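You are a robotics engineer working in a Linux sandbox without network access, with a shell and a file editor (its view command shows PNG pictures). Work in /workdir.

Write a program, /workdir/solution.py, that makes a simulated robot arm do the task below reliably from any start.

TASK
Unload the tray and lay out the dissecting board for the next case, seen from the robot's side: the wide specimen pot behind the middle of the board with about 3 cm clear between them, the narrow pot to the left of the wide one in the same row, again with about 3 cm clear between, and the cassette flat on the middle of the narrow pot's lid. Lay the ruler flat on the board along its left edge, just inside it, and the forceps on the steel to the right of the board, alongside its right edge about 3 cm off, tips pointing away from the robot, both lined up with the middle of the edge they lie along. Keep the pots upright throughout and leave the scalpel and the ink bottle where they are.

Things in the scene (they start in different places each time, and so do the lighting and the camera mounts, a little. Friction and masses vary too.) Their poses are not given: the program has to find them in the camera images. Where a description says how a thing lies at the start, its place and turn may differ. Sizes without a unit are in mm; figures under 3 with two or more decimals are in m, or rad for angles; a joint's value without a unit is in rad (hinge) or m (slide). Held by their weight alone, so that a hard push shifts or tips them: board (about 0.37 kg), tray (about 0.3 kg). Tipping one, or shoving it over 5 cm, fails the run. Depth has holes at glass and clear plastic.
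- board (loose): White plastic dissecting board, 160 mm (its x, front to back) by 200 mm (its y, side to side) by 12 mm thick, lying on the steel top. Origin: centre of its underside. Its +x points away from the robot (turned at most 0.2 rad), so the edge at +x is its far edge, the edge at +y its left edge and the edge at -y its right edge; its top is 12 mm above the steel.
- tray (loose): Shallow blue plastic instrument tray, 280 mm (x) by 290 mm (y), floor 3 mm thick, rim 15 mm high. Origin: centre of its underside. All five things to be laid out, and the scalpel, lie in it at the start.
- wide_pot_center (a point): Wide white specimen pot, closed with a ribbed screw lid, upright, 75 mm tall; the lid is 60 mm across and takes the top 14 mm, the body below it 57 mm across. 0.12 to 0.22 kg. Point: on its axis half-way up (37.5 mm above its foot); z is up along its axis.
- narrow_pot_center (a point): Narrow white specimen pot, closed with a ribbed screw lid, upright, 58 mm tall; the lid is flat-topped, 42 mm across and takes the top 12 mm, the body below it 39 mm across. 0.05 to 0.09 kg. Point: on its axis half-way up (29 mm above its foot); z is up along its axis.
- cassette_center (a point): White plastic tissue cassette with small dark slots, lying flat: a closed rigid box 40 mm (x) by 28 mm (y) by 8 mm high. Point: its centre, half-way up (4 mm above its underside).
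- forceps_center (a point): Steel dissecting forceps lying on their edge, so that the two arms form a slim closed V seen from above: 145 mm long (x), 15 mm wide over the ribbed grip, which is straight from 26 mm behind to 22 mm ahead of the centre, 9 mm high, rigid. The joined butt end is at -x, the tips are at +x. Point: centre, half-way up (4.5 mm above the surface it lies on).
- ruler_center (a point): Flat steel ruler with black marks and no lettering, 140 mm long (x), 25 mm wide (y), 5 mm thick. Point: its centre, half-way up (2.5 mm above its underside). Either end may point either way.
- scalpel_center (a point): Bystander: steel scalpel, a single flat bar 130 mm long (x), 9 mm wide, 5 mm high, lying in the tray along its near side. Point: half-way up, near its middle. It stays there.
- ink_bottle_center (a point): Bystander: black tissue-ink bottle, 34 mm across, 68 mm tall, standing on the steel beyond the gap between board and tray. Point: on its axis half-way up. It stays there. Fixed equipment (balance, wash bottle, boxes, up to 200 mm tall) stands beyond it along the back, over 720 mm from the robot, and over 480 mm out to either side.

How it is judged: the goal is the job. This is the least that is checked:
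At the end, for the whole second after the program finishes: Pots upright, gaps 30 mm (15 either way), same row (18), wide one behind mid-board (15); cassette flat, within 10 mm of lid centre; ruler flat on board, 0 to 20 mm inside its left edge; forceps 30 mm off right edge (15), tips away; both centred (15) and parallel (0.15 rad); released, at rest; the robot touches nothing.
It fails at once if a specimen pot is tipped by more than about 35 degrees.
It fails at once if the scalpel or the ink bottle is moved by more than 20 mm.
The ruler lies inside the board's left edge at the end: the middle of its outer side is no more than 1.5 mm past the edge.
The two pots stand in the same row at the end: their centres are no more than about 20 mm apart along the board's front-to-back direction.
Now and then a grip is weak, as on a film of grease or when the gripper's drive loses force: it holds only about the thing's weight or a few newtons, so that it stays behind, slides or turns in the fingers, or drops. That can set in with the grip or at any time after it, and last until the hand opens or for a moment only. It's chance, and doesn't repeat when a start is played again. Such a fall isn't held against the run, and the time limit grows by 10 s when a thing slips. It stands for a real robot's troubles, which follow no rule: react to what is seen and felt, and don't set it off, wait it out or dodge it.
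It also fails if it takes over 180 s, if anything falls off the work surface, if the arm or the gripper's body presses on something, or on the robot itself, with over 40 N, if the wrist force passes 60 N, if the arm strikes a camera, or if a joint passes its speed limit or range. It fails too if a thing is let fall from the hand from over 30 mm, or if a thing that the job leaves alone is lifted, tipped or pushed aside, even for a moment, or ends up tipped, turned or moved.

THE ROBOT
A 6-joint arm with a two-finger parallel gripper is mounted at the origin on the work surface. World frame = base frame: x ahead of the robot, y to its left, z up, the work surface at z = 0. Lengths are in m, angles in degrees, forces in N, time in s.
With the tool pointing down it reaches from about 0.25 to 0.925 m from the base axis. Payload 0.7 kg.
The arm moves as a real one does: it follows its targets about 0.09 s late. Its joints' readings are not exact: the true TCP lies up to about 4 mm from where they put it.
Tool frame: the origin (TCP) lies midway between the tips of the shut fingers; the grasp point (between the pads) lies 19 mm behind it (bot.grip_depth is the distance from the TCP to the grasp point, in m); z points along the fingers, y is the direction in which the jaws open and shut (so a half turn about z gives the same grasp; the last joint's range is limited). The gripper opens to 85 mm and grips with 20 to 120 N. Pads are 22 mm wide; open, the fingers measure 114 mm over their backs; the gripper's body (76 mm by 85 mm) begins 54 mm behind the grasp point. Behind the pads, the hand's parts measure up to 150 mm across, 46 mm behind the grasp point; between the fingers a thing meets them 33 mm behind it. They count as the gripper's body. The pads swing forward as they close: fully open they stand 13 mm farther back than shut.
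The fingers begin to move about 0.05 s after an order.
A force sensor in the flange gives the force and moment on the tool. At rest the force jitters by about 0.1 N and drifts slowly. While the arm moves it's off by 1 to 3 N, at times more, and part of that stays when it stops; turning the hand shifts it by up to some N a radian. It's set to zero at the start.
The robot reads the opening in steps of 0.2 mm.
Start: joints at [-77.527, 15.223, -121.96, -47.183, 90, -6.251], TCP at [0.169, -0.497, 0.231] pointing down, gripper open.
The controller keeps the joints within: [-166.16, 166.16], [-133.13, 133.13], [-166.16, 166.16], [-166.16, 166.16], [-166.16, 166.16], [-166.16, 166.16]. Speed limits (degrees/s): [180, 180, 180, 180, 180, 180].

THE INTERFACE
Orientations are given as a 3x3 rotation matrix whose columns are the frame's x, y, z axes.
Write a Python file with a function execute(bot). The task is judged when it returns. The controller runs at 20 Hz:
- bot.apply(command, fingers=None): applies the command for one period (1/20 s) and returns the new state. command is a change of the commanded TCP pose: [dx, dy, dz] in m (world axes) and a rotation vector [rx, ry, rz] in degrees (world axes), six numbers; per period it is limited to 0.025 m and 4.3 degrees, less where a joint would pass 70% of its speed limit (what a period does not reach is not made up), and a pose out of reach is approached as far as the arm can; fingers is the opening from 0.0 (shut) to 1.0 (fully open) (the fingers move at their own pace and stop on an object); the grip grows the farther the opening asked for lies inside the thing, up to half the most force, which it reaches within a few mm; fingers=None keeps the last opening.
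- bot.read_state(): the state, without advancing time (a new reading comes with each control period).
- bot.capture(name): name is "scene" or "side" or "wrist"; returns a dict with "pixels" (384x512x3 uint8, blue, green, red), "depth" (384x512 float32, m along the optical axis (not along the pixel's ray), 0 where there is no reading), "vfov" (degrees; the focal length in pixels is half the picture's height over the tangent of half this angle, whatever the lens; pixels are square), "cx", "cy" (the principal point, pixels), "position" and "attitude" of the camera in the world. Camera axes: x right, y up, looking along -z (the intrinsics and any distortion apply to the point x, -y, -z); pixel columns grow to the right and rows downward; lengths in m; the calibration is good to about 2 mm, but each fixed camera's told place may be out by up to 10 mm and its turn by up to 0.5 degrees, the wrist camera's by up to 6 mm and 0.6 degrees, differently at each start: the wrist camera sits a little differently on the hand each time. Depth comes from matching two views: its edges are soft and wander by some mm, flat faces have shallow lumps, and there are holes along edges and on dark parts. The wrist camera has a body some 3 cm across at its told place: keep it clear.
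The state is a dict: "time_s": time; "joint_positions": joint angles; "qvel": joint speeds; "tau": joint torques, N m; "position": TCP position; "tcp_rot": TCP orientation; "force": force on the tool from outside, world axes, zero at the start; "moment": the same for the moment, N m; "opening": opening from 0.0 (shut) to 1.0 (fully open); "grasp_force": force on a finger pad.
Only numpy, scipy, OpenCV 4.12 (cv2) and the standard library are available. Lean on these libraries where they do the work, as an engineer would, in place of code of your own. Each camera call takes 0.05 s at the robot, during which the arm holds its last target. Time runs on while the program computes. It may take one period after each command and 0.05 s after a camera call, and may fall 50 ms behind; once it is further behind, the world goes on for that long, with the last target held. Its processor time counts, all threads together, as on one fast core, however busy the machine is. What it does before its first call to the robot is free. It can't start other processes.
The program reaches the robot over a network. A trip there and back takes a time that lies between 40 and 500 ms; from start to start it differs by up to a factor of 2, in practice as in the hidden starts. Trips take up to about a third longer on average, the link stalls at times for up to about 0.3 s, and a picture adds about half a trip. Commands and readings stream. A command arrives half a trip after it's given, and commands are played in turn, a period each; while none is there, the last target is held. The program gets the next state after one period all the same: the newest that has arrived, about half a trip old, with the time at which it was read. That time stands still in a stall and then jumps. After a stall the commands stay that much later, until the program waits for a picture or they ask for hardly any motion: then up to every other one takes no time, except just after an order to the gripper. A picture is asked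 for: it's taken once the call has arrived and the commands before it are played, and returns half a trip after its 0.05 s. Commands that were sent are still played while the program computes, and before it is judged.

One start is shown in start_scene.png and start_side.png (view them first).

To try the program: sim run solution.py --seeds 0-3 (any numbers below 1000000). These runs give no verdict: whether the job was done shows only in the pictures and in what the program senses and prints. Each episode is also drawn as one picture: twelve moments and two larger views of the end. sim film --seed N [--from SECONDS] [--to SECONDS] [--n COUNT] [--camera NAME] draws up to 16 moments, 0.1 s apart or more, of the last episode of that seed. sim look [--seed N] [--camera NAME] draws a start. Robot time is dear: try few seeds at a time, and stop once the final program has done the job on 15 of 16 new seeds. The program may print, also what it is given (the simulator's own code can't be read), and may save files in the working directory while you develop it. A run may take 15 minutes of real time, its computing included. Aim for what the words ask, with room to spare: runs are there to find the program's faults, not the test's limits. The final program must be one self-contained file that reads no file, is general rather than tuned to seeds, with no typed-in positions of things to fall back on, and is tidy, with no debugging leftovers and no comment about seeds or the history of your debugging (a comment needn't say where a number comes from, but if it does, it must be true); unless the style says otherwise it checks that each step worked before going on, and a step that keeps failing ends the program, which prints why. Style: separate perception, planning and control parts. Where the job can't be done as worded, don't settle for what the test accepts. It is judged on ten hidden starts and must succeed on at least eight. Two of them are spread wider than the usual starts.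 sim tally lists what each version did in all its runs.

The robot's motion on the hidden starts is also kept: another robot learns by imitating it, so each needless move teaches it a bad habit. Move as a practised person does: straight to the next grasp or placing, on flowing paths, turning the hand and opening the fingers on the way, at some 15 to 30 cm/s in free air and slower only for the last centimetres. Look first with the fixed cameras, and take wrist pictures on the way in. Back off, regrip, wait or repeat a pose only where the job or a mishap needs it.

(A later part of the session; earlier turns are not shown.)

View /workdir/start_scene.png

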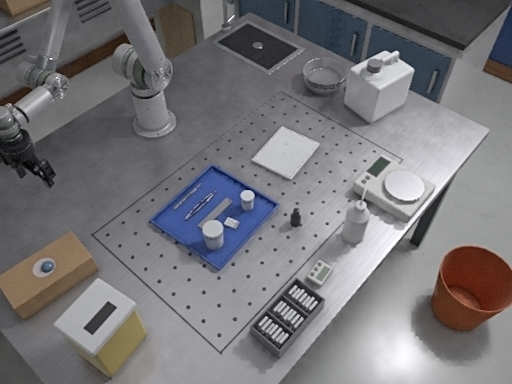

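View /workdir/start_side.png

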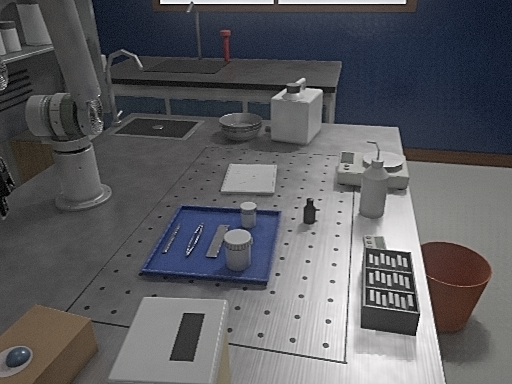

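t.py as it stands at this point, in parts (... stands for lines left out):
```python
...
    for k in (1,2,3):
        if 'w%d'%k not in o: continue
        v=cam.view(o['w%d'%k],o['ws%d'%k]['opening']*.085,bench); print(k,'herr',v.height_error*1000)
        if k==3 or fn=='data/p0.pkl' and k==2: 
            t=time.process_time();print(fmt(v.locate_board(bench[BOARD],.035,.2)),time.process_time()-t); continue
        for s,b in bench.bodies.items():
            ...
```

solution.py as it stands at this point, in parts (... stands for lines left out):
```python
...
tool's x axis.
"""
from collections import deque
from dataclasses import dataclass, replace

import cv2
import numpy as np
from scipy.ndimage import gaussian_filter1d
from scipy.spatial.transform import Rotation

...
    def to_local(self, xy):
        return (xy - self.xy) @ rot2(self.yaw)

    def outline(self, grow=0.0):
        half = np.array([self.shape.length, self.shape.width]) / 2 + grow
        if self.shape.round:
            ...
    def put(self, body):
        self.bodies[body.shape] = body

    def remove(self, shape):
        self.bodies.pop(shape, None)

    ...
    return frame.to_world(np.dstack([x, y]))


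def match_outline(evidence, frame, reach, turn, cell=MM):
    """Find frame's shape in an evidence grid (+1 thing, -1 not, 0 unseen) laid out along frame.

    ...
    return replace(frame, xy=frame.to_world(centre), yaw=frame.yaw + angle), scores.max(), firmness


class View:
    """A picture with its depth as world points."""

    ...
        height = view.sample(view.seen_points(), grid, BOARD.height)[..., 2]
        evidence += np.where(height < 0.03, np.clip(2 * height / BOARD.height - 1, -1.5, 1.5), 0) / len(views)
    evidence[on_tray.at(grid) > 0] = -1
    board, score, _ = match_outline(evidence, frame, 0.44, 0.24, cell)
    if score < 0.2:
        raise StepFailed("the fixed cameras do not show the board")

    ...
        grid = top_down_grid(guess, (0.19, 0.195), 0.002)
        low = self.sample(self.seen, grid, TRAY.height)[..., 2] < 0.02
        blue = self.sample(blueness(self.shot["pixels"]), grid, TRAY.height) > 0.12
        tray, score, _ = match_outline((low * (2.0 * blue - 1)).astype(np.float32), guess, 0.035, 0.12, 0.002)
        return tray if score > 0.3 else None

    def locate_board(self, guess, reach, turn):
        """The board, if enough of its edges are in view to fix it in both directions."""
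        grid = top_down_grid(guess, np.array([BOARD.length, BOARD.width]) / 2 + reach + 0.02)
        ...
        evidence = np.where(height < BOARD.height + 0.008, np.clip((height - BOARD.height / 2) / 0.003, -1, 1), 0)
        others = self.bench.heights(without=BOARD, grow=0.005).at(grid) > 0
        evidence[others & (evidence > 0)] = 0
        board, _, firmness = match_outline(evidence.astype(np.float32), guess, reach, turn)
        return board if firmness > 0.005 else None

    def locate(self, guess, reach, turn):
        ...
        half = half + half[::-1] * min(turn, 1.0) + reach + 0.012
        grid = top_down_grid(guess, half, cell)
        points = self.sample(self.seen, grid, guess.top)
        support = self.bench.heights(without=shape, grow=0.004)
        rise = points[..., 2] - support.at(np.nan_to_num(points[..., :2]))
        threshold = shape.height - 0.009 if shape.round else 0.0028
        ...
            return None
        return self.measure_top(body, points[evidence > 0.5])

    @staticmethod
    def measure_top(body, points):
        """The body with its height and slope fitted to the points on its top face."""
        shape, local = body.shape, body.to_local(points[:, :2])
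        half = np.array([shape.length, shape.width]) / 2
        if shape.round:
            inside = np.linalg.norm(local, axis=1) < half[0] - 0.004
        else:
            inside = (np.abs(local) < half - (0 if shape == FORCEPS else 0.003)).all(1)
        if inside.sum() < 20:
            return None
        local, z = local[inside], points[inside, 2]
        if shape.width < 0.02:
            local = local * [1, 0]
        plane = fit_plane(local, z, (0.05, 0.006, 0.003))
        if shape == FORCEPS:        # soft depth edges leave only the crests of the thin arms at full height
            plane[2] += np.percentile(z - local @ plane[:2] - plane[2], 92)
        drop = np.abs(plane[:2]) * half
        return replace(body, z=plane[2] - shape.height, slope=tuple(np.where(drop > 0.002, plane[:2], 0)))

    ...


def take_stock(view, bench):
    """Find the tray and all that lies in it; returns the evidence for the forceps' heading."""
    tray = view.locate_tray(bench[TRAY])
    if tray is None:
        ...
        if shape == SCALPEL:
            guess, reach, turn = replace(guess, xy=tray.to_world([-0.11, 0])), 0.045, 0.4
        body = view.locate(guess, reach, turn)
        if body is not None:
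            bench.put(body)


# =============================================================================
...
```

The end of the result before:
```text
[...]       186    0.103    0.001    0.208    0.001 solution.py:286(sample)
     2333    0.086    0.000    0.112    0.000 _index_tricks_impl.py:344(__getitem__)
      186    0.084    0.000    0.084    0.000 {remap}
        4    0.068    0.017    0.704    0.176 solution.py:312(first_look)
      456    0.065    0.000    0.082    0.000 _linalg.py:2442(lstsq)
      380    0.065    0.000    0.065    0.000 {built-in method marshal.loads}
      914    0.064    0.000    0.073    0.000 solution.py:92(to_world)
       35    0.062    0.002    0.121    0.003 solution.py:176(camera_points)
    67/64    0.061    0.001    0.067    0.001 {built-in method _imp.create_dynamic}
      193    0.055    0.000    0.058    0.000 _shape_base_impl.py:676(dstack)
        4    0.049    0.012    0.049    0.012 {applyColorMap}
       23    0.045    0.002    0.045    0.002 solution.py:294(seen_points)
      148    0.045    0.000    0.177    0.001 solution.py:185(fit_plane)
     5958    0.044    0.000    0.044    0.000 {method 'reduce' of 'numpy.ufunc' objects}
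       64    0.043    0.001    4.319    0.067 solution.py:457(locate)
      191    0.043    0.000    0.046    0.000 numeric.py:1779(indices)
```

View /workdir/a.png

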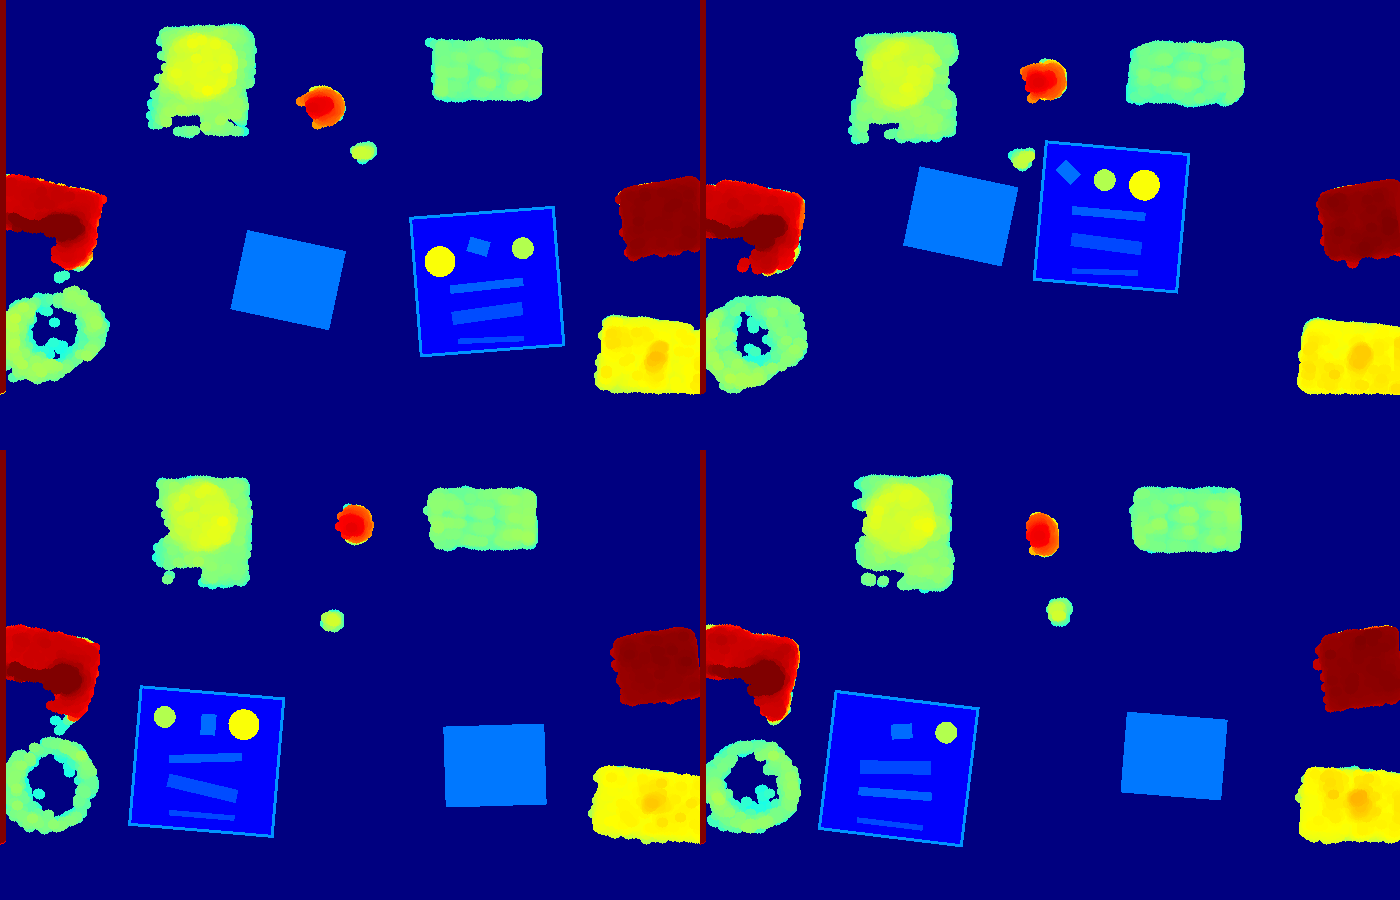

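```bash
cd /workdir; python3 - <<'E'
s=open('solution.py').read()
a=s.index('def match_outline'); b=s.index('class View:')
s=s[:a]+'''class Matcher:
    """Finds a shape in an evidence grid (+1 thing, -1 not, 0 unseen) laid out along a first guess."""

    def __init__(self, evidence, frame, cell=MM):
        self.evidence, self.frame, self.cell = evidence.astype(np.float32), frame, cell

    def scanner(self, centre, reach, step):
        """A function giving, for a turn, the scores (1 at best) of all shifts within reach and the best body."""
        shrink = step / MM
        weights = cv2.resize(TEMPLATES[self.frame.shape], None, fx=1 / shrink, fy=1 / shrink,
                             interpolation=cv2.INTER_AREA) * shrink**2
        source = cv2.GaussianBlur(self.evidence, (0, 0), 0.5 * step / self.cell)
        shifts = int(np.ceil(reach / step))
        size = np.array(weights.shape) + 2 * shifts

        @cache
        def scan(angle):
            linear = rot2(angle) * step / self.cell
            origin = (np.array(source.shape) - 1) / 2 + centre / self.cell - linear @ ((size - 1) / 2)
            patch = cv2.warpAffine(source, np.c_[linear[::-1, ::-1], origin[::-1]], tuple(size[::-1]),
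                                   flags=cv2.INTER_LINEAR | cv2.WARP_INVERSE_MAP)
            scores = cv2.matchTemplate(patch, weights, cv2.TM_CCORR)
            peak = np.array(np.unravel_index(scores.argmax(), scores.shape))
            xy = self.frame.to_world(centre + rot2(angle) @ ((peak - shifts) * step))
            beside = (peak + 5 * np.array([[1, 0], [-1, 0], [0, 1], [0, -1]])).clip(0, 2 * shifts)
            return Match(replace(self.frame, xy=xy, yaw=self.frame.yaw + angle),
                         scores.max(), scores.max() - scores[beside[:, 0], beside[:, 1]].max())
        return scan

    def coarse(self, reach, turn):
        """The best match among all shifts within reach and all turns within turn."""
        shape = self.frame.shape
        scan = self.scanner(np.zeros(2), reach, 0.004 if shape in (BOARD, TRAY) else 0.0025)
        spacing = 0.012 / shape.length
        count = 0 if shape.round else int(round(turn / spacing))
        return max((scan(k * spacing) for k in range(-count, count + 1)), key=lambda match: match.score)

    def fine(self, body):
        """The best match close to a body, to a millimetre."""
        scan = self.scanner(self.frame.to_local(body.xy), 0.008, MM)
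        angle, spacing, k = body.yaw - self.frame.yaw, 0.002 / body.shape.length, 0
        for direction in () if body.shape.round else (1, -1):
            while abs(k) < 8 and scan(angle + (k + direction) * spacing).score > scan(angle + k * spacing).score:
                k += direction
        return scan(angle + k * spacing)


'''+s[b:]
s=s.replace('''class Matcher:''','''class Match(NamedTuple):
    body: Body
    score: float        # 1 for a perfect fit
    firmness: float     # the least that the score falls by when the body is shifted five steps


class Matcher:''')
s=s.replace('''        """A function giving, for a turn, the scores (1 at best) of all shifts within reach and the best body."""''','''        """A function that gives, for a turn, the best match among the shifts within reach of centre."""''')
s=s.replace("from dataclasses import dataclass, replace\n","from dataclasses import dataclass, replace\nfrom functools import cache\nfrom typing import NamedTuple\n")
s=s.replace('''    board, score, _ = match_outline(evidence, frame, 0.44, 0.24, cell)
''','''    board, score, _ = Matcher(evidence, frame, cell).coarse(0.44, 0.24)
''')
s=s.replace('''        tray, score, _ = match_outline((low * (2.0 * blue - 1)).astype(np.float32), guess, 0.035, 0.12, 0.002)
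''','''        matcher = Matcher(low * (2.0 * blue - 1), guess, 0.002)
        tray, score, _ = matcher.fine(matcher.coarse(0.035, 0.08).body)
''')
s=s.replace('''        board, _, firmness = match_outline(evidence.astype(np.float32), guess, reach, turn)
''','''        matcher = Matcher(evidence, guess)
        board, _, firmness = matcher.fine(matcher.coarse(reach, turn).body)
''')
a=s.index('        support = self.bench.heights(without=shape, grow=0.004)'); b=s.index('    @staticmethod\n    def measure_top')
s=s[:a]+'''        support = self.bench.heights(without=shape, grow=0.004, equipment=True)
        rise = points[..., 2] - support.at(np.nan_to_num(points[..., :2]))
        evidence = np.clip((rise - (shape.height - 0.009 if shape.round else 0.0028)) / 0.0015, -1, 1)
        evidence[np.isnan(rise) | ((evidence < 0) & (points[..., 2] > guess.top + 0.015))] = 0
        body, score, _ = Matcher(evidence, guess, cell).coarse(reach, turn)
        on_it = (evidence > 0.5) & body.covers(grid)
        if score < 0.2 or not on_it.any():
            return None
        parallax = np.median(points[on_it][:, :2] - grid[on_it], axis=0)
        body = self.measure_top(replace(body, xy=body.xy + parallax), points[on_it])
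        if body is None:
            return None

        grid = top_down_grid(body, np.array([shape.length, shape.width]) / 2 + 0.025)
        top = body.top + body.to_local(grid) @ body.slope
        points = self.sample(self.seen, grid, top)
        above = points[..., 2] - top
        evidence = np.where(above < 0.006, np.clip((above + min(0.55 * shape.height, 0.005)) / 0.0015, -1, 1), 0)
        body, score, _ = Matcher(evidence, body).fine(body)
        body = self.measure_top(body, points[evidence > 0.5]) if score > 0.35 else None
        if body is not None and shape == FORCEPS and self.butt_evidence(body) < -0.12:
            body = replace(body, yaw=body.yaw + np.pi, slope=tuple(-np.array(body.slope)))
        return body

'''+s[b:]
s=s.replace('''        shape, local = body.shape, body.to_local(points[:, :2])
        half = np.array([shape.length, shape.width]) / 2
        if shape.round:
            inside = np.linalg.norm(local, axis=1) < half[0] - 0.004
        else:
            inside = (np.abs(local) < half - (0 if shape == FORCEPS else 0.003)).all(1)
        if inside.sum() < 20:
            return None
        local, z = local[inside], points[inside, 2]
''','''        shape = body.shape
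        points = points[body.covers(points[:, :2], 0 if shape == FORCEPS else -0.003)]
        if len(points) < 15:
            return None
        local, z = body.to_local(points[:, :2]), points[:, 2]
''').replace("drop = np.abs(plane[:2]) * half","drop = np.abs(plane[:2]) * [shape.length / 2, shape.width / 2]")
s=s.replace('''    def outline(self, grow=0.0):''','''    def covers(self, xy, grow=0.0):
        local, half = np.abs(self.to_local(xy)), np.array([self.shape.length, self.shape.width]) / 2 + grow
        if self.shape.round:
            return np.hypot(local[..., 0], local[..., 1]) < half[0]
        return (local[..., 0] < half[0]) & (local[..., 1] < half[1])

    def outline(self, grow=0.0):''')
s=s.replace('''    def remove(self, shape):''','''    def put_down(self, body):
        """Record a body at rest; one that lies flat takes the known height of what it lies on."""
        support = float(self.heights(without=body.shape).at(body.xy))
        self.put(replace(body, z=support) if body.sag == 0 and abs(body.z - support) < 0.0035 else body)

    def remove(self, shape):''')
s=s.replace('''"""Find the tray and all that lies in it; returns the evidence for the forceps' heading."""''','''"""Find the tray and what lies in it, from a wrist view of the whole tray."""''')
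s=s.replace('''        if body is not None:
            bench.put(body)
''','''        if body is not None:
            bench.put_down(body)
''')
s+='''
GAP = 0.030                 # asked for between pots, board and forceps
RULER_INSET = 0.006
ORDER = (WIDE_POT, NARROW_POT, CASSETTE, RULER, FORCEPS)

POT_GRIP_DEPTH = 0.019      # of the fingertips below the top of a lid
TIP_CLEARANCE = 0.001       # of the fingertips above the surface that a flat thing lies on
SET_DOWN_GAP = 0.0005
LOOK_HEIGHT = 0.05          # of the TCP above a grasp, for the picture on the way in
HOVER_HEIGHT = 0.025        # of a held thing above its place, for the picture on the way in
SURVEY_HEIGHT = 0.245

SPEED, VERTICAL_SPEED, TURN_SPEED = 0.27, 0.2, 1.35
MIN_RADIUS = 0.345          # the elbow folds to its limit a little inside this
WRIST_RANGE = np.radians(160)
MAX_JOINT_STEP = np.radians(5.6)
MAX_TURN_STEP = np.radians(4.1)


def goal_of(shape, bench):
    """Where a thing belongs."""
    board = bench[BOARD]
    row = BOARD.length / 2 + GAP + WIDE_POT.width / 2
    if shape == CASSETTE:
        return Body(shape, bench[NARROW_POT].xy, board.yaw, NARROW_POT.height)
    x, y, z = {
        WIDE_POT: (row, 0, 0),
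        NARROW_POT: (row, WIDE_POT.width / 2 + GAP + NARROW_POT.width / 2, 0),
        RULER: (0, BOARD.width / 2 - RULER_INSET - RULER.width / 2, BOARD.height),
        FORCEPS: (0, -BOARD.width / 2 - GAP - FORCEPS.width / 2, 0),
    }[shape]
    return Body(shape, board.to_world([x, y]), board.yaw, z)


def misplacement(body, bench):
    """How far a thing is from where it belongs, as a share of what is let pass."""
    goal = goal_of(body.shape, bench)
    along, across = goal.to_local(body.xy)
    errors = [along / 0.007, across / (0.005 if body.shape == RULER else 0.007),
              (body.z - goal.z) / 0.004, body.sag / 0.004]
    if body.shape in (RULER, FORCEPS):
        errors.append(wrap(body.yaw - goal.yaw, body.shape.symmetry) / 0.07)
    return np.abs(errors).max()


def into_hand(body, hand):
    """A body's pose relative to the hand."""
    return replace(body, xy=(body.xy - hand[:2]) @ rot2(hand[3]), yaw=body.yaw - hand[3], z=body.z - hand[2])


def out_of_hand(held, hand):
    return replace(held, xy=hand[:2] + rot2(hand[3]) @ held.xy, yaw=held.yaw + hand[3], z=held.z + hand[2])


def joint_angles(poses):
    """Base, shoulder, elbow, wrist pitch and wrist roll for hand poses, from the arm's link lengths."""
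    upper, fore, radial_offset, side_offset, height_offset = 0.4626, 0.3442, 0.1664, 0.0572, 0.0376
    x, y, z, yaw = np.transpose(poses)
    radius = np.hypot(x, y)
    base = np.arctan2(y, x) - np.arcsin(side_offset / radius)
    out, up = np.sqrt(radius**2 - side_offset**2) - radial_offset, z - height_offset
    elbow = np.arccos(np.clip((out**2 + up**2 - upper**2 - fore**2) / (2 * upper * fore), -1, 1))
    shoulder = np.arctan2(out, up) - np.arctan2(fore * np.sin(elbow), upper + fore * np.cos(elbow))
    return np.transpose([base, shoulder, elbow, shoulder + elbow, base - yaw])


def reachable_yaws(xy, yaw, step):
    """The headings yaw + k step that the wrist can take at a place."""
    base = joint_angles([*xy, 0, 0])[0]
    nearest, count = base + wrap(yaw - base, step), int(np.pi / step) + 1
    yaws = nearest + step * np.arange(-count, count + 1)
    return yaws[np.abs(yaws - base) < WRIST_RANGE]


def hand_boxes(opening, held=None):
    """The hand and its load as boxes open at the top: middle x, half length, half width, underside."""
    tip, half = pad_retraction(opening), opening / 2
    boxes = [(0, PAD_HALF_WIDTH, half + 0.008, tip),            # pads
             (0, PAD_HALF_WIDTH, half + 0.015, tip + 0.012),    # backs of the fingers
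             (0, 0.020, half + 0.022, tip + 0.036),             # knuckles
             (0, 0.020, 0.075, 0.056),                          # links
             (0, 0.043, 0.043, 0.073),                          # body
             (0.065, 0.033, 0.033, 0.120)]                      # camera
    if held is not None:
        corners = held.outline()
        boxes.append((held.xy[0], np.ptp(corners[:, 0]) / 2, np.abs(corners[:, 1]).max(), held.z - held.sag))
    return boxes


def box_distances(points, pose, boxes):
    """For each box at a hand pose, its horizontal distance to each point."""
    x, y = ((points[:, :2] - pose[:2]) @ rot2(pose[3])).T
    middle, half_x, half_y, _ = np.array(boxes).T[..., None]
    return np.maximum(np.abs(x - middle) - half_x, np.abs(y) - half_y)


def clearance(points, pose, opening):
    """Sideways room for the hand on a straight way down to a pose."""
    boxes = hand_boxes(opening)
    undersides = pose[2] + np.array(boxes)[:, 3]
    undersides[1:] -= 0.006
    points = points[points[:, 2] > undersides.min()]
    return box_distances(points, pose, boxes)[points[:, 2] > undersides[:, None]].min(initial=1.0)


def safe_height(points, pose, boxes, side, above):
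    """The lowest TCP height at which the boxes keep these margins from the points and the tray's floor."""
    tops = np.where(box_distances(points, pose, boxes) < side, points[:, 2], 0).max(1, initial=TRAY_FLOOR)
    return (tops - np.array(boxes)[:, 3]).max() + above


class HandPlan(NamedTuple):
    pose: np.ndarray
    opening: float      # of the fingers around the thing
    width: float        # of the thing between them


def roomiest(options, bench, shape):
    """The best of some (cost, HandPlan) options, once the want of room for the hand is added to the cost."""
    places = np.array([plan.pose[:2] for _, plan in options])
    points = bench.heights(without=shape, equipment=True).points(places, 0.125)
    wanted = 0.014 if shape.round else 0.005
    best_cost, best, best_room = np.inf, None, 0
    for cost, plan in sorted(options, key=lambda option: option[0]):
        if cost >= best_cost:
            break
        room = clearance(points, plan.pose, plan.opening)
        cost += 3 * max(0, 1 - room / wanted) + 20 * (room < 0.001)
        if cost < best_cost:
            best_cost, best, best_room = cost, plan, room
    if best_room < -0.001:
        raise StepFailed(f"there is no room for the fingers around the {shape.name}")
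    return best


def openings_around(shape, width):
    """Finger openings with their costs: an easy one, and one for tight places."""
    easy, tight = (0.020, 0.012) if shape.round else (0.015, 0.008)
    return (width + easy, 0.0), (width + tight, 0.8)


def laying_yaws(held, goal):
    """The hand's headings at which a held thing lies as it should."""
    step = {CASSETTE: np.pi / 2}.get(held.shape, held.shape.symmetry)
    if held.shape.round:
        return reachable_yaws(goal.xy, goal.yaw, np.pi / 12)
    return reachable_yaws(goal.xy, goal.yaw - held.yaw, step)


def plan_grasp(body, bench, hand):
    """The grasp that has room for the fingers and needs the least turning, now and on the way to the goal."""
    shape, goal = body.shape, goal_of(body.shape, bench)
    support = bench.heights(without=shape)
    if shape.round:
        holds = [(0.0, hand[3], np.pi / 12, shape.width, 0.0)]
    elif shape == CASSETTE:
        holds = [(0.0, body.yaw, np.pi, shape.width, 0.0), (0.0, body.yaw + np.pi / 2, np.pi, shape.length, 0.5)]
    else:
        holds = [(shift, body.yaw, np.pi, shape.width, 80 * abs(shift)) for shift in (0, -0.012, 0.012, -0.03, 0.03)]
    options = []
    for shift, heading, step, width, hold_cost in holds:
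        xy = body.to_world([shift, 0])
        if shape.round:
            tips = body.top - POT_GRIP_DEPTH
        else:
            tips = max(body.z + shift * body.slope[0], float(support.at(xy))) + TIP_CLEARANCE
        for yaw in reachable_yaws(xy, heading, step):
            pose = np.r_[xy, tips - pad_retraction(width), yaw]
            onward = np.abs(laying_yaws(into_hand(body, pose), goal) - yaw).min(initial=100)
            for opening, opening_cost in openings_around(shape, width):
                cost = abs(yaw - hand[3]) + onward + hold_cost + opening_cost
                options.append((cost, HandPlan(pose, opening, width)))
    return roomiest(options, bench, shape)


def plan_release(held, width, bench, hand):
    """The hand's pose that sets a held thing on its goal, with room to open and little turning."""
    goal = goal_of(held.shape, bench)
    z = max(goal.z - held.z + min(held.sag, 0.012), goal.z - pad_retraction(width)) + SET_DOWN_GAP
    options = []
    for yaw in laying_yaws(held, goal):
        pose = np.r_[goal.xy - rot2(yaw) @ held.xy, z, yaw]
        cost = abs(yaw - hand[3])
        if held.shape.round:        # jaws across the row leave the board in the camera's view
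            cost += 2 * abs(wrap(yaw - goal.yaw - np.pi / 2, np.pi))
        options += [(cost + extra, HandPlan(pose, opening, width))
                    for opening, extra in openings_around(held.shape, width)]
    if not options:
        raise StepFailed(f"the wrist cannot turn the {held.shape.name} the right way")
    return roomiest(options, bench, held.shape)


def raised(pose, rise, bench, opening, held=None):
    """A pose lifted by rise, or by more if something there needs it."""
    points = bench.heights(equipment=True).points(pose[None, :2], 0.13, 2)
    lowest = safe_height(points, pose, hand_boxes(opening, held), 0.004, 0.012)
    return np.r_[pose[:2], max(pose[2] + rise, lowest), pose[3]]


def survey_pose(bench):
    """Above the tray's far half, with the camera on the side away from the board."""
    tray = bench[TRAY]
    side = np.sign(tray.xy[1] - bench[BOARD].xy[1])
    return np.r_[tray.to_world([0.06, side * 0.005]), SURVEY_HEIGHT, tray.yaw + side * np.pi / 2]


def viewing_pose(xy, height, hand):
    """A pose that has a place in the wrist camera's view, turned as little as may be."""
    xy = xy * max(1, MIN_RADIUS / np.linalg.norm(xy))
    yaws = reachable_yaws(xy, hand[3], np.pi / 12)
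    return np.r_[xy, height, yaws[np.abs(yaws - hand[3]).argmin()]]


def ease(distance, speed, ramp_in, ramp_out):
    """Progress from 0 to 1 per period, with soft ramps that shorten for short moves."""
    ramps = (ramp_in + ramp_out) / 2
    shorten = min(1, (distance / (speed * ramps))**0.4)
    if shorten < 0.05:
        return np.array([0.0, 1.0])
    duration = max(distance / speed + ramps * shorten, 2 * ramps * shorten)
    steps = int(np.ceil(duration / PERIOD))
    time = (np.arange(steps) + 0.5) / steps * duration
    phase = np.minimum(time / ramp_in, (duration - time) / ramp_out) / shorten
    rate = np.sin(np.pi / 2 * phase.clip(0, 1))**2
    return np.r_[0, np.cumsum(rate) / rate.sum()]


def plan_route(start, end, heights, boxes, margins):
    """A way across the bench, straight or bowed around what is tall: poses whose z is the lowest safe height."""
    line = end[:2] - start[:2]
    length = np.linalg.norm(line)
    share = np.linspace(0, 1, int(length / 0.012 + abs(end[3] - start[3]) / 0.15) + 3)
    inner_limit = min(MIN_RADIUS, np.hypot(*start[:2]), np.hypot(*end[:2])) - 0.002
    best_cost, best = np.inf, None
    for bow in (0, 0.04, -0.04, 0.08, -0.08, 0.12, -0.12):
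        route = start + np.outer(share, end - start)
        route[:, :2] += np.outer(4 * share * (1 - share) * bow, [-line[1], line[0]]) / max(length, 0.15)
        cost = np.linalg.norm(np.diff(route[:, :2], axis=0), axis=1).sum()
        if cost >= best_cost or np.hypot(route[:, 0], route[:, 1]).min() < inner_limit:
            continue
        points = heights.points(route[:, :2], 0.125, 3)
        points = points[points[:, 2] > TRAY_FLOOR + 0.001]
        route[:, 2] = [safe_height(points, pose, boxes, *margins) for pose in route]
        cost += 2 * max(0, route[:, 2].max() - max(start[2], end[2]))
        if cost < best_cost:
            best_cost, best = cost, route
    if best is None:
        raise StepFailed("no way across stays clear of the robot's base")
    return best


def plan_path(start, end, bench, opening, held=None, final=False):
    """One flowing move, a pose per period: the rise, the way across and the descent overlap as far as is safe.

    A final move, onto a grasp or a surface, ends slowly and may pass close to things.
    """
    close = final and np.linalg.norm(end[:2] - start[:2]) < 0.06
    margins = (0.003, 0.008) if close else (0.014, 0.021)
    route = plan_route(start, end, bench.heights(equipment=True), hand_boxes(opening, held), margins)
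    floor = maximum_filter1d(route[:, 2], 3)
    if close:
        floor = np.minimum(floor, start[2] - 0.004)
    share = np.linspace(0, 1, len(route))
    length, turn = np.linalg.norm(np.diff(route[:, :2], axis=0), axis=1).sum(), abs(end[3] - start[3])
    sweep = length + 0.07 * turn
    cruise = max(start[2], end[2], floor.max() + 0.004)

    across = ease(max(length, turn * SPEED / TURN_SPEED), SPEED, 0.5, 0.55)
    up = (cruise - start[2]) * ease(cruise - start[2], VERTICAL_SPEED, 0.5, 0.45)
    down = (cruise - end[2]) * ease(cruise - end[2], VERTICAL_SPEED, 0.45, 1.2 if final else 0.5)
    ticks = np.arange(len(up) + len(across) + len(down))

    def delayed(profile, delay):
        return profile[(ticks - delay).clip(0, len(profile) - 1)]

    def is_safe(progress, z):
        under_way = (progress * sweep > 0.001) & ((1 - progress) * sweep > 0.001)
        return (z >= np.interp(progress, share, floor))[under_way].all()

    z = start[2] + delayed(up, 0)
    set_off = next(delay for delay in range(len(up) + 1) if is_safe(delayed(across, delay), z))
    progress = delayed(across, set_off)
    arrival = set_off + len(across)
    sink = next(delay for delay in range(max(0, len(up) // 2, arrival - len(down)), len(ticks))
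                if is_safe(progress, z - delayed(down, delay)))
    path = CubicSpline(share, route)(progress)
    path[:, 2] = z - delayed(down, sink)
    return within_speed_limits(path[:max(arrival, sink + len(down), len(up))])


def within_speed_limits(path):
    """The path, slowed if a joint or the hand's turn would go too fast."""
    excess = max(np.abs(np.diff(joint_angles(path), axis=0)).max() / MAX_JOINT_STEP,
                 np.abs(np.diff(path[:, 3])).max() / MAX_TURN_STEP)
    if excess <= 1:
        return path
    return resample(path, np.linspace(0, len(path) - 1, int(np.ceil((len(path) - 1) * excess)) + 1))


def resample(path, ticks):
    return np.transpose([np.interp(ticks, np.arange(len(path)), column) for column in path.T])


# =============================================================================
# CONTROL
# =============================================================================

SQUEEZE = 0.008             # how far inside a thing the fingers are sent
FIRM_GRIP = 15.0
CONTACT_FORCE = 9.0
ATTEMPTS = 5


class Arm:
    """Streams paths to the robot and watches the wrist force and the fingers."""

    def __init__(self, bot):
        self.bot = bot
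        self.state = bot.read_state()
        self.height_error = 0.0         # the arm's reading of z, less the true height above the steel
        self.opening = FULL_OPENING     # as last ordered
        self.gripped = None             # the width of the thing held, if any
        self.forces = deque(maxlen=10)
        self.pose = self.measured()     # as last commanded
        self.tilt = Rotation.from_matrix(self.state["tcp_rot"] @ np.diag([1, -1, -1])
                                         ) * Rotation.from_euler("z", -self.pose[3])

    def measured(self):
        axis = np.asarray(self.state["tcp_rot"])[:, 0]
        base = np.radians(self.state["joint_positions"][0])
        yaw = base + wrap(np.arctan2(axis[1], axis[0]) - base)
        return np.r_[self.state["position"] - np.array([0, 0, self.height_error]), yaw]

    def width(self):
        return self.state["opening"] * FULL_OPENING

    def step(self, pose):
        change = pose - self.pose
        command = np.r_[change[:3], 0, 0, np.degrees(change[3])]
        self.state = self.bot.apply(command, float(np.clip(self.opening / FULL_OPENING, 0, 1)))
        self.pose = pose.copy()
        self.forces.append(self.state["force"][2])

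    def hold(self, periods):
        for _ in range(periods):
            self.step(self.pose)

    def follow(self, path, opening=None, guarded=False):
        """Play a path; returns "done", "dropped" (the load is gone) or "blocked" (a guarded move met something).

        The fingers go to the given opening once the hand is clear of its start.
        """
        for tick, pose in enumerate(path[1:], 1):
            if opening is not None and (np.linalg.norm(pose[:2] - path[0, :2]) > 0.02 or 3 * tick > 2 * len(path)):
                self.opening = opening
            self.step(pose)
            if guarded and self.forces[-1] - np.median(self.forces) > CONTACT_FORCE:
                self.step(np.r_[self.pose[:2], min(self.measured()[2] + 0.0005, self.pose[2] + 0.02), self.pose[3]])
                self.hold(2)
                return "blocked"
            if self.load_gone():
                self.lost_at = self.measured()
                for pose in resample(path, tick + np.cumsum(np.linspace(1, 0, 8)[1:-1])):
                    self.step(pose)
                return "dropped"
        return "done"

    def load_gone(self):
        return self.gripped is not None and self.width() < self.gripped - 0.6 * SQUEEZE

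    def grip(self, width):
        """Close on a thing; true if it is between the fingers and firmly held."""
        self.opening = width - SQUEEZE
        deadline = self.state["time_s"] + 1.2
        while self.state["time_s"] < deadline and self.width() > self.opening + 0.001:
            before = self.width()
            self.hold(1)
            if self.state["grasp_force"] > FIRM_GRIP and abs(self.width() - before) < 0.0005:
                if abs(self.width() - width) > 0.0045:
                    return False
                self.gripped = self.width()
                self.opening = self.gripped - SQUEEZE
                return True
        return False

    def release(self, opening):
        self.gripped, self.opening = None, opening
        self.hold(4)

    def take_bearings(self, view):
        """Take over a view's measure of the height; start afresh from the readings if the arm fell short."""
        self.pose[2] -= view.height_error - self.height_error
        self.height_error = view.height_error
        if np.linalg.norm(view.hand[:3] - self.pose[:3]) > 0.006:
            self.hold(8)
            if np.linalg.norm(self.measured()[:3] - self.pose[:3]) > 0.003:
                self.pose = self.measured()


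class Job:
    """The steps of the task, each checked before the next."""

    def __init__(self, bot):
        self.bot = bot
        self.arm = Arm(bot)
        self.camera = WristCamera(bot.capture("wrist"), self.arm.state)
        self.bench = first_look(bot.capture("scene"), bot.capture("side"))
        self.board_measured = False
        self.disturbed = False      # by a mishap, so that things may not be where they were last seen

    def run(self):
        self.move(survey_pose(self.bench))
        take_stock(self.look(), self.bench)
        for shape in ORDER:
            if shape not in self.bench.bodies:
                self.search(Body(shape, self.bench[TRAY].xy, self.bench[TRAY].yaw + np.pi / 2))
        for shape in ORDER:
            self.lay(shape)
        for _ in range(ATTEMPTS):
            strays = self.inspect()
            if not strays:
                return
            for shape in strays:
                self.lay(shape)
        raise StepFailed("the layout does not stay as it was laid")

    def move(self, end, opening=None, held=None, final=False):
        widest = self.arm.gripped or max(self.arm.opening, opening or 0)
        path = plan_path(self.arm.pose, end, self.bench, widest, held, final)
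        return self.arm.follow(path, opening, guarded=final)

    def look(self):
        shot = self.bot.capture("wrist")
        self.arm.state = self.bot.read_state()
        view = self.camera.view(shot, self.arm.gripped or self.arm.opening, self.bench)
        self.arm.take_bearings(view)
        return view

    def look_at(self, xy, height):
        self.move(raised(viewing_pose(xy, height, self.arm.pose), 0, self.bench, FULL_OPENING), FULL_OPENING)
        return self.look()

    def mishap(self, text):
        print(f"{self.arm.state['time_s']:.1f} s: {text}")
        self.disturbed = True

    def lay(self, shape):
        """Bring one thing to its place, starting over after each mishap."""
        for _ in range(ATTEMPTS):
            if self.in_place(shape):
                return
            held = self.pick(shape)
            if held is not None:
                self.place(held)
        if not self.in_place(shape):
            raise StepFailed(f"the {shape.name} is not in its place after {ATTEMPTS} tries")

    def in_place(self, shape):
        return self.board_measured and misplacement(self.bench[shape], self.bench) < 1

    def pick(self, shape):
        """Grasp a thing; returns its pose in the hand, or None if the grasp failed."""
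        grasp = plan_grasp(self.bench[shape], self.bench, self.arm.pose)
        if self.disturbed or not shape.round:
            self.move(raised(grasp.pose, LOOK_HEIGHT, self.bench, grasp.opening), grasp.opening)
            if not self.find_again(self.bench[shape], self.look()):
                return None
            grasp = plan_grasp(self.bench[shape], self.bench, self.arm.pose)
            self.arm.opening = grasp.opening
        if self.move(grasp.pose, grasp.opening, final=True) == "blocked" and self.arm.pose[2] > grasp.pose[2] + 0.002:
            self.mishap(f"the fingers met something on the way to the {shape.name}")
            return None
        for _ in range(2):
            if self.arm.grip(grasp.width):
                held = into_hand(self.bench[shape], self.arm.pose)
                self.bench.remove(shape)
                return held
            self.mishap(f"no firm grip on the {shape.name}")
            self.arm.release(grasp.opening)
        return None

    def place(self, held):
        """Carry a held thing to its place and let go; afterwards the bench knows where it lies."""
        arm, shape = self.arm, held.shape
        release = plan_release(held, arm.gripped, self.bench, arm.pose)
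        hover = release.pose.copy()
        if not self.board_measured:     # a little short of the place, the camera takes in the board's corner
            hover[:2] += rot2(hover[3]) @ [0.035, 0]
        outcome = self.move(raised(hover, HOVER_HEIGHT, self.bench, arm.gripped, held), held=held)
        if outcome == "done":
            held, outcome = self.aim(held)
        if outcome == "done":
            release = plan_release(held, arm.gripped, self.bench, arm.pose)
            outcome = self.move(release.pose, held=held, final=True)
        last_known = out_of_hand(held, arm.measured() if outcome == "dropped" else arm.pose)
        if outcome == "dropped":
            self.mishap(f"the {shape.name} slipped from the fingers")
            arm.gripped = None
            self.bench.put(replace(last_known, z=float(self.bench.heights().at(last_known.xy))))
            self.search(last_known)
            return
        arm.release(release.opening)
        self.find_again(replace(goal_of(shape, self.bench), yaw=last_known.yaw), self.look())

    def aim(self, held):
        """From one picture above the place, measure the board and how the thing now sits in the hand."""
        view = self.look()
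        if self.arm.load_gone():
            return held, "dropped"
        seen = view.locate(out_of_hand(held, view.hand), 0.02, 0.1)
        if seen is not None:
            seen = into_hand(seen, view.hand)
            if seen.sag == 0 and abs(seen.z - held.z) < (0.0025 if held.shape == FORCEPS else 0.001):
                seen = replace(seen, z=held.z)
            held = seen
        if held.shape == CASSETTE:
            pot = view.locate(self.bench[NARROW_POT], 0.02, 0) if self.disturbed else None
            if pot is not None:
                self.bench.put_down(pot)
        elif not self.measure_board(view) and not self.board_measured:
            pose = viewing_pose(self.bench[BOARD].xy, 0.14, self.arm.pose)
            if self.move(pose, held=held) == "dropped":
                return held, "dropped"
            if not self.measure_board(self.look()):
                raise StepFailed("the wrist camera does not show the board's edges")
        return held, "done"

    def measure_board(self, view):
        reach, turn = (0.012, 0.0) if self.board_measured else (0.036, 0.15)
        board = view.locate_board(self.bench[BOARD], reach, turn)
        if board is not None:
            self.bench.put(board)
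            self.board_measured = True
        return board is not None

    def find_again(self, guess, view):
        """Record where a thing lies; false if it was not near the guess and had to be searched for."""
        body = view.locate(guess, 0.02, 0.25)
        if body is not None:
            self.bench.put_down(body)
            return True
        self.mishap(f"the {guess.shape.name} is not where it was expected")
        self.bench.put(guess)
        self.search(guess)
        return False

    def search(self, guess):
        """Look for a thing around the place where it was last known to be, from higher and higher."""
        guess = replace(guess, z=TRAY_FLOOR, slope=(0.0, 0.0))
        ahead = rot2(self.arm.pose[3]) @ [0.12, 0]
        for shift, height, reach in ((0, 0.15, 0.1), (0, 0.26, 0.2), (1, 0.26, 0.2), (-1, 0.26, 0.2)):
            around = replace(guess, xy=guess.xy + shift * ahead)
            body = self.look_at(around.xy, height).locate(around, reach, np.pi / 2)
            if body is not None:
                self.bench.put_down(body)
                return
        raise StepFailed(f"the {guess.shape.name} cannot be found {'standing' if guess.shape.round else 'lying'} anywhere near")

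    def inspect(self):
        """Draw back above the finished layout and name the things that are out of place."""
        view = self.look_at(self.bench[BOARD].to_world([0.06, -0.06]), SURVEY_HEIGHT)
        self.measure_board(view)
        strays = []
        for shape in (WIDE_POT, CASSETTE, RULER, FORCEPS):      # the cassette stands for the pot under it
            if not self.find_again(self.bench[shape], view) or misplacement(self.bench[shape], self.bench) > 1.3:
                strays.append(shape)
        return strays


def execute(bot):
    try:
        Job(bot).run()
        print("The board is laid out.")
    except StepFailed as failure:
        print(f"Stopped: {failure}.")
'''
s=s.replace("from scipy.ndimage import gaussian_filter1d","from scipy.interpolate import CubicSpline\nfrom scipy.ndimage import gaussian_filter1d, maximum_filter1d")
s=s.replace('''        self.tilt = Rotation.from_matrix(self.state["tcp_rot"] @ np.diag([1, -1, -1])
                                         ) * Rotation.from_euler("z", -self.pose[3])
''','').replace("                self.lost_at = self.measured()\n","")
open('solution.py','w').write(s)
E
cat > mkdev.py <<'E'
# builds dev.py = solution.py + logging wrapper
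import sys
open('dev.py','w').write(open('solution.py').read()+open('devtail.py').read()+'\n'.join(sys.argv[1:])+'\n')
E
cat > devtail.py <<'E'

import pickle, time as _t
INJECT=None
def fmt(b): return 'None' if b is None else f"{b.shape.name} ({b.xy[0]*1000:.1f},{b.xy[1]*1000:.1f}) yaw {np.degrees(b.yaw):.1f} z {b.z*1000:.1f} sag {b.sag*1000:.1f}"
class Spy:
    def __init__(s,bot): s.bot=bot; s.log=[]; s.shots=[]; s.lines=[]; s.t=0
    def read_state(s): return s.bot.read_state()
    def apply(s,c,f=None):
        if INJECT: f=INJECT(s,c,f)
        st=s.bot.apply(c,f); s.log.append((np.array(c),f,st,s.job.arm.pose.copy(),s.job.arm.height_error)); s.t=st['time_s']; return st
    def capture(s,n):
        c=s.bot.capture(n); s.shots.append((n,c,s.bot.read_state())); return c
def execute(bot):
    spy=Spy(bot); L=lambda *a: spy.lines.append(f"{spy.t:.2f} #{len(spy.shots)-1} "+' '.join(map(str,a)))
    def hook(cls,name,f):
        o=getattr(cls,name); o=getattr(o,'orig',o)
        def w(*a,**k):
            r=o(*a,**k); f(r,*a,**k); return r
        w.orig=o; setattr(cls,name,w)
    def loc(r,v,g,*a):
        L('locate',fmt(r), '' if r is None else f"d={np.round((r.xy-g.xy)*1000,1)} dz={(r.z-g.z)*1000:.1f} dyaw={np.degrees(r.yaw-g.yaw):.1f} herr={v.height_error*1000:.2f}", f"butt {v.butt_evidence(r):.2f}" if r and r.shape==FORCEPS else '')
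    hook(WristView,'locate',loc)
    hook(WristView,'locate_board',lambda r,*a:L('board',fmt(r)))
    hook(Arm,'grip',lambda r,a,w:L('grip',r,f"{a.width()*1000:.1f} F {a.state['grasp_force']:.1f} track {np.round((a.measured()-a.pose)[:3]*1000,1)}"))
    hook(Arm,'release',lambda r,a,w:L('release',f"F {np.round(np.array(a.forces)-a.forces[0],0)} track {np.round((a.measured()-a.pose)[:3]*1000,1)}"))
    hook(Arm,'follow',lambda r,a,p,*x,**k:L('move',r,len(p),np.round(p[-1,:3]*1000),round(np.degrees(p[-1,3])),'zmax',round(p[:,2].max()*1000)))
    job=None
    try:
        job=spy.job=Job(spy); job.run(); print('OK')
    except StepFailed as e: print('Stopped',e)
    except Exception:
        import traceback; print(traceback.format_exc())
    tag='x'
    if job:
        B=job.bench; tag='%d_%d'%(B[TRAY].xy[0]*1000,B[TRAY].xy[1]*1000)
        for sh in ORDER:
            if sh in B.bodies:
                g=goal_of(sh,B); b=B[sh]; print(f"{sh.name} {np.round(g.to_local(b.xy)*1000,1)} {'' if sh.round else round(np.degrees(wrap(b.yaw-g.yaw,sh.symmetry)),1)} z{(b.z-g.z)*1000:.0f}",end='; ')
    print(tag)
    open(f'data/r{tag}.txt','w').write('\n'.join(spy.lines)+'\n')
    pickle.dump((spy.log,spy.shots),open(f'data/r{tag}.pkl','wb'))
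E
cat > t.py <<'E'
import pickle,glob,time,numpy as np,cv2
from solution import *
np.set_printoptions(precision=3,suppress=True,linewidth=200)
def T(n,f,*a,**k):
    t=time.process_time(); r=f(*a,**k); print('  ',n,'%.0f ms'%((time.process_time()-t)*1000), len(r) if n[0]=='p' else ''); return r
for fn in ['data/p0.pkl','data/q1289.pkl','data/q2822.pkl']:
    o=pickle.load(open(fn,'rb')); print('==',fn)
    bench=first_look(o['scene'],o['side']); cam=WristCamera(o['wrist'],o['s0'])
    v=cam.view(o['w0'],.085,bench); T('stock',take_stock,v,bench)
    pose=survey_pose(bench); T('p',plan_path,np.array([.169,-.497,.231,-1.24]),pose,bench,.085)
    for sh in ORDER:
        g=T('grasp',plan_grasp,bench[sh],bench,pose); p=T('path',plan_path,pose,g.pose,bench,g.opening,final=True)
        held=into_hand(bench[sh],g.pose); bench.remove(sh)
        r=T('rel',plan_release,held,g.width,bench,g.pose); p2=T('path',plan_path,g.pose,raised(r.pose,.025,bench,g.width,held),bench,g.width,held)
        print(sh.name,g,r,p[:,2].max(),p2[:,2].max()); pose=r.pose; bench.put(out_of_hand(held,pose))
E
OMP_NUM_THREADS=1 OPENBLAS_NUM_THREADS=1 python3 t.py
```

```text
== data/p0.pkl
   stock 354 ms 
   p 12 ms 41
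   grasp 7 ms 
   path 5 ms 38
   rel 3 ms 
   path 20 ms 41
wide pot HandPlan(pose=array([ 0.476, -0.181,  0.054, -1.49 ]), opening=0.08, width=0.06) HandPlan(pose=array([ 0.573,  0.091,  0.051, -1.796]), opening=0.08, width=0.06) 0.245 0.09077803235988413
   grasp 7 ms 
   path 58 ms 66
   rel 2 ms 
   path 63 ms 65
narrow pot HandPlan(pose=array([ 0.503, -0.346,  0.04 , -1.796]), opening=0.062, width=0.042) HandPlan(pose=array([ 0.591,  0.17 ,  0.038, -1.796]), opening=0.062, width=0.042) 0.09480779753977207 0.137552353390974
   grasp 2 ms 
   path 35 ms 61
   rel 2 ms 
   path 22 ms 50
cassette HandPlan(pose=array([ 0.505, -0.259,  0.004, -1.84 ]), opening=0.043, width=0.028) HandPlan(pose=array([ 0.591,  0.17 ,  0.059, -1.796]), opening=0.043, width=0.028) 0.09841255938471033 0.10103442474340414
   grasp 5 ms 
   path 59 ms 66
   rel 2 ms 
   path 11 ms 53
ruler HandPlan(pose=array([ 0.372, -0.275,  0.004, -1.433]), opening=0.04, width=0.025) HandPlan(pose=array([ 0.455,  0.202,  0.013, -0.225]), opening=0.04, width=0.025) 0.09881798881169773 0.04074069722357048
   grasp 5 ms 
   path 45 ms 66
   rel 2 ms 
   path 15 ms 45
forceps HandPlan(pose=array([ 0.427, -0.275,  0.004,  1.679]), opening=0.03, width=0.015) HandPlan(pose=array([ 0.406, -0.011,  0.002, -0.225]), opening=0.03, width=0.015) 0.041875532807380295 0.04115497819869255
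== data/q1289.pkl
   stock 295 ms 
   p 9 ms 55
   grasp 3 ms 
   path 3 ms 38
   rel 2 ms 
   path 53 ms 53
wide pot HandPlan(pose=array([ 0.629, -0.19 ,  0.054, -1.66 ]), opening=0.08, width=0.06) HandPlan(pose=array([ 0.7  ,  0.144,  0.051, -1.796]), opening=0.08, width=0.06) 0.245 0.14089336529861485
   grasp 5 ms 
   path 29 ms 52
Traceback (most recent call last):
  File "/workdir/t.py", line 14, in <module>
    r=T('rel',plan_release,held,g.width,bench,g.pose); p2=T('path',plan_path,g.pose,raised(r.pose,.025,bench,g.width,held),bench,g.width,held)
  File "/workdir/t.py", line 5, in T
    t=time.process_time(); r=f(*a,**k); print('  ',n,'%.0f ms'%((time.process_time()-t)*1000), len(r) if n[0]=='p' else ''); return r
                             ~^^^^^^^^
  File "/workdir/solution.py", line 763, in plan_release
    return roomiest(options, bench, held.shape)
  File "/workdir/solution.py", line 705, in roomiest
    raise StepFailed(f"there is no room for the fingers around the {shape.name}")
solution.StepFailed: there is no room for the fingers around the narrow pot
```

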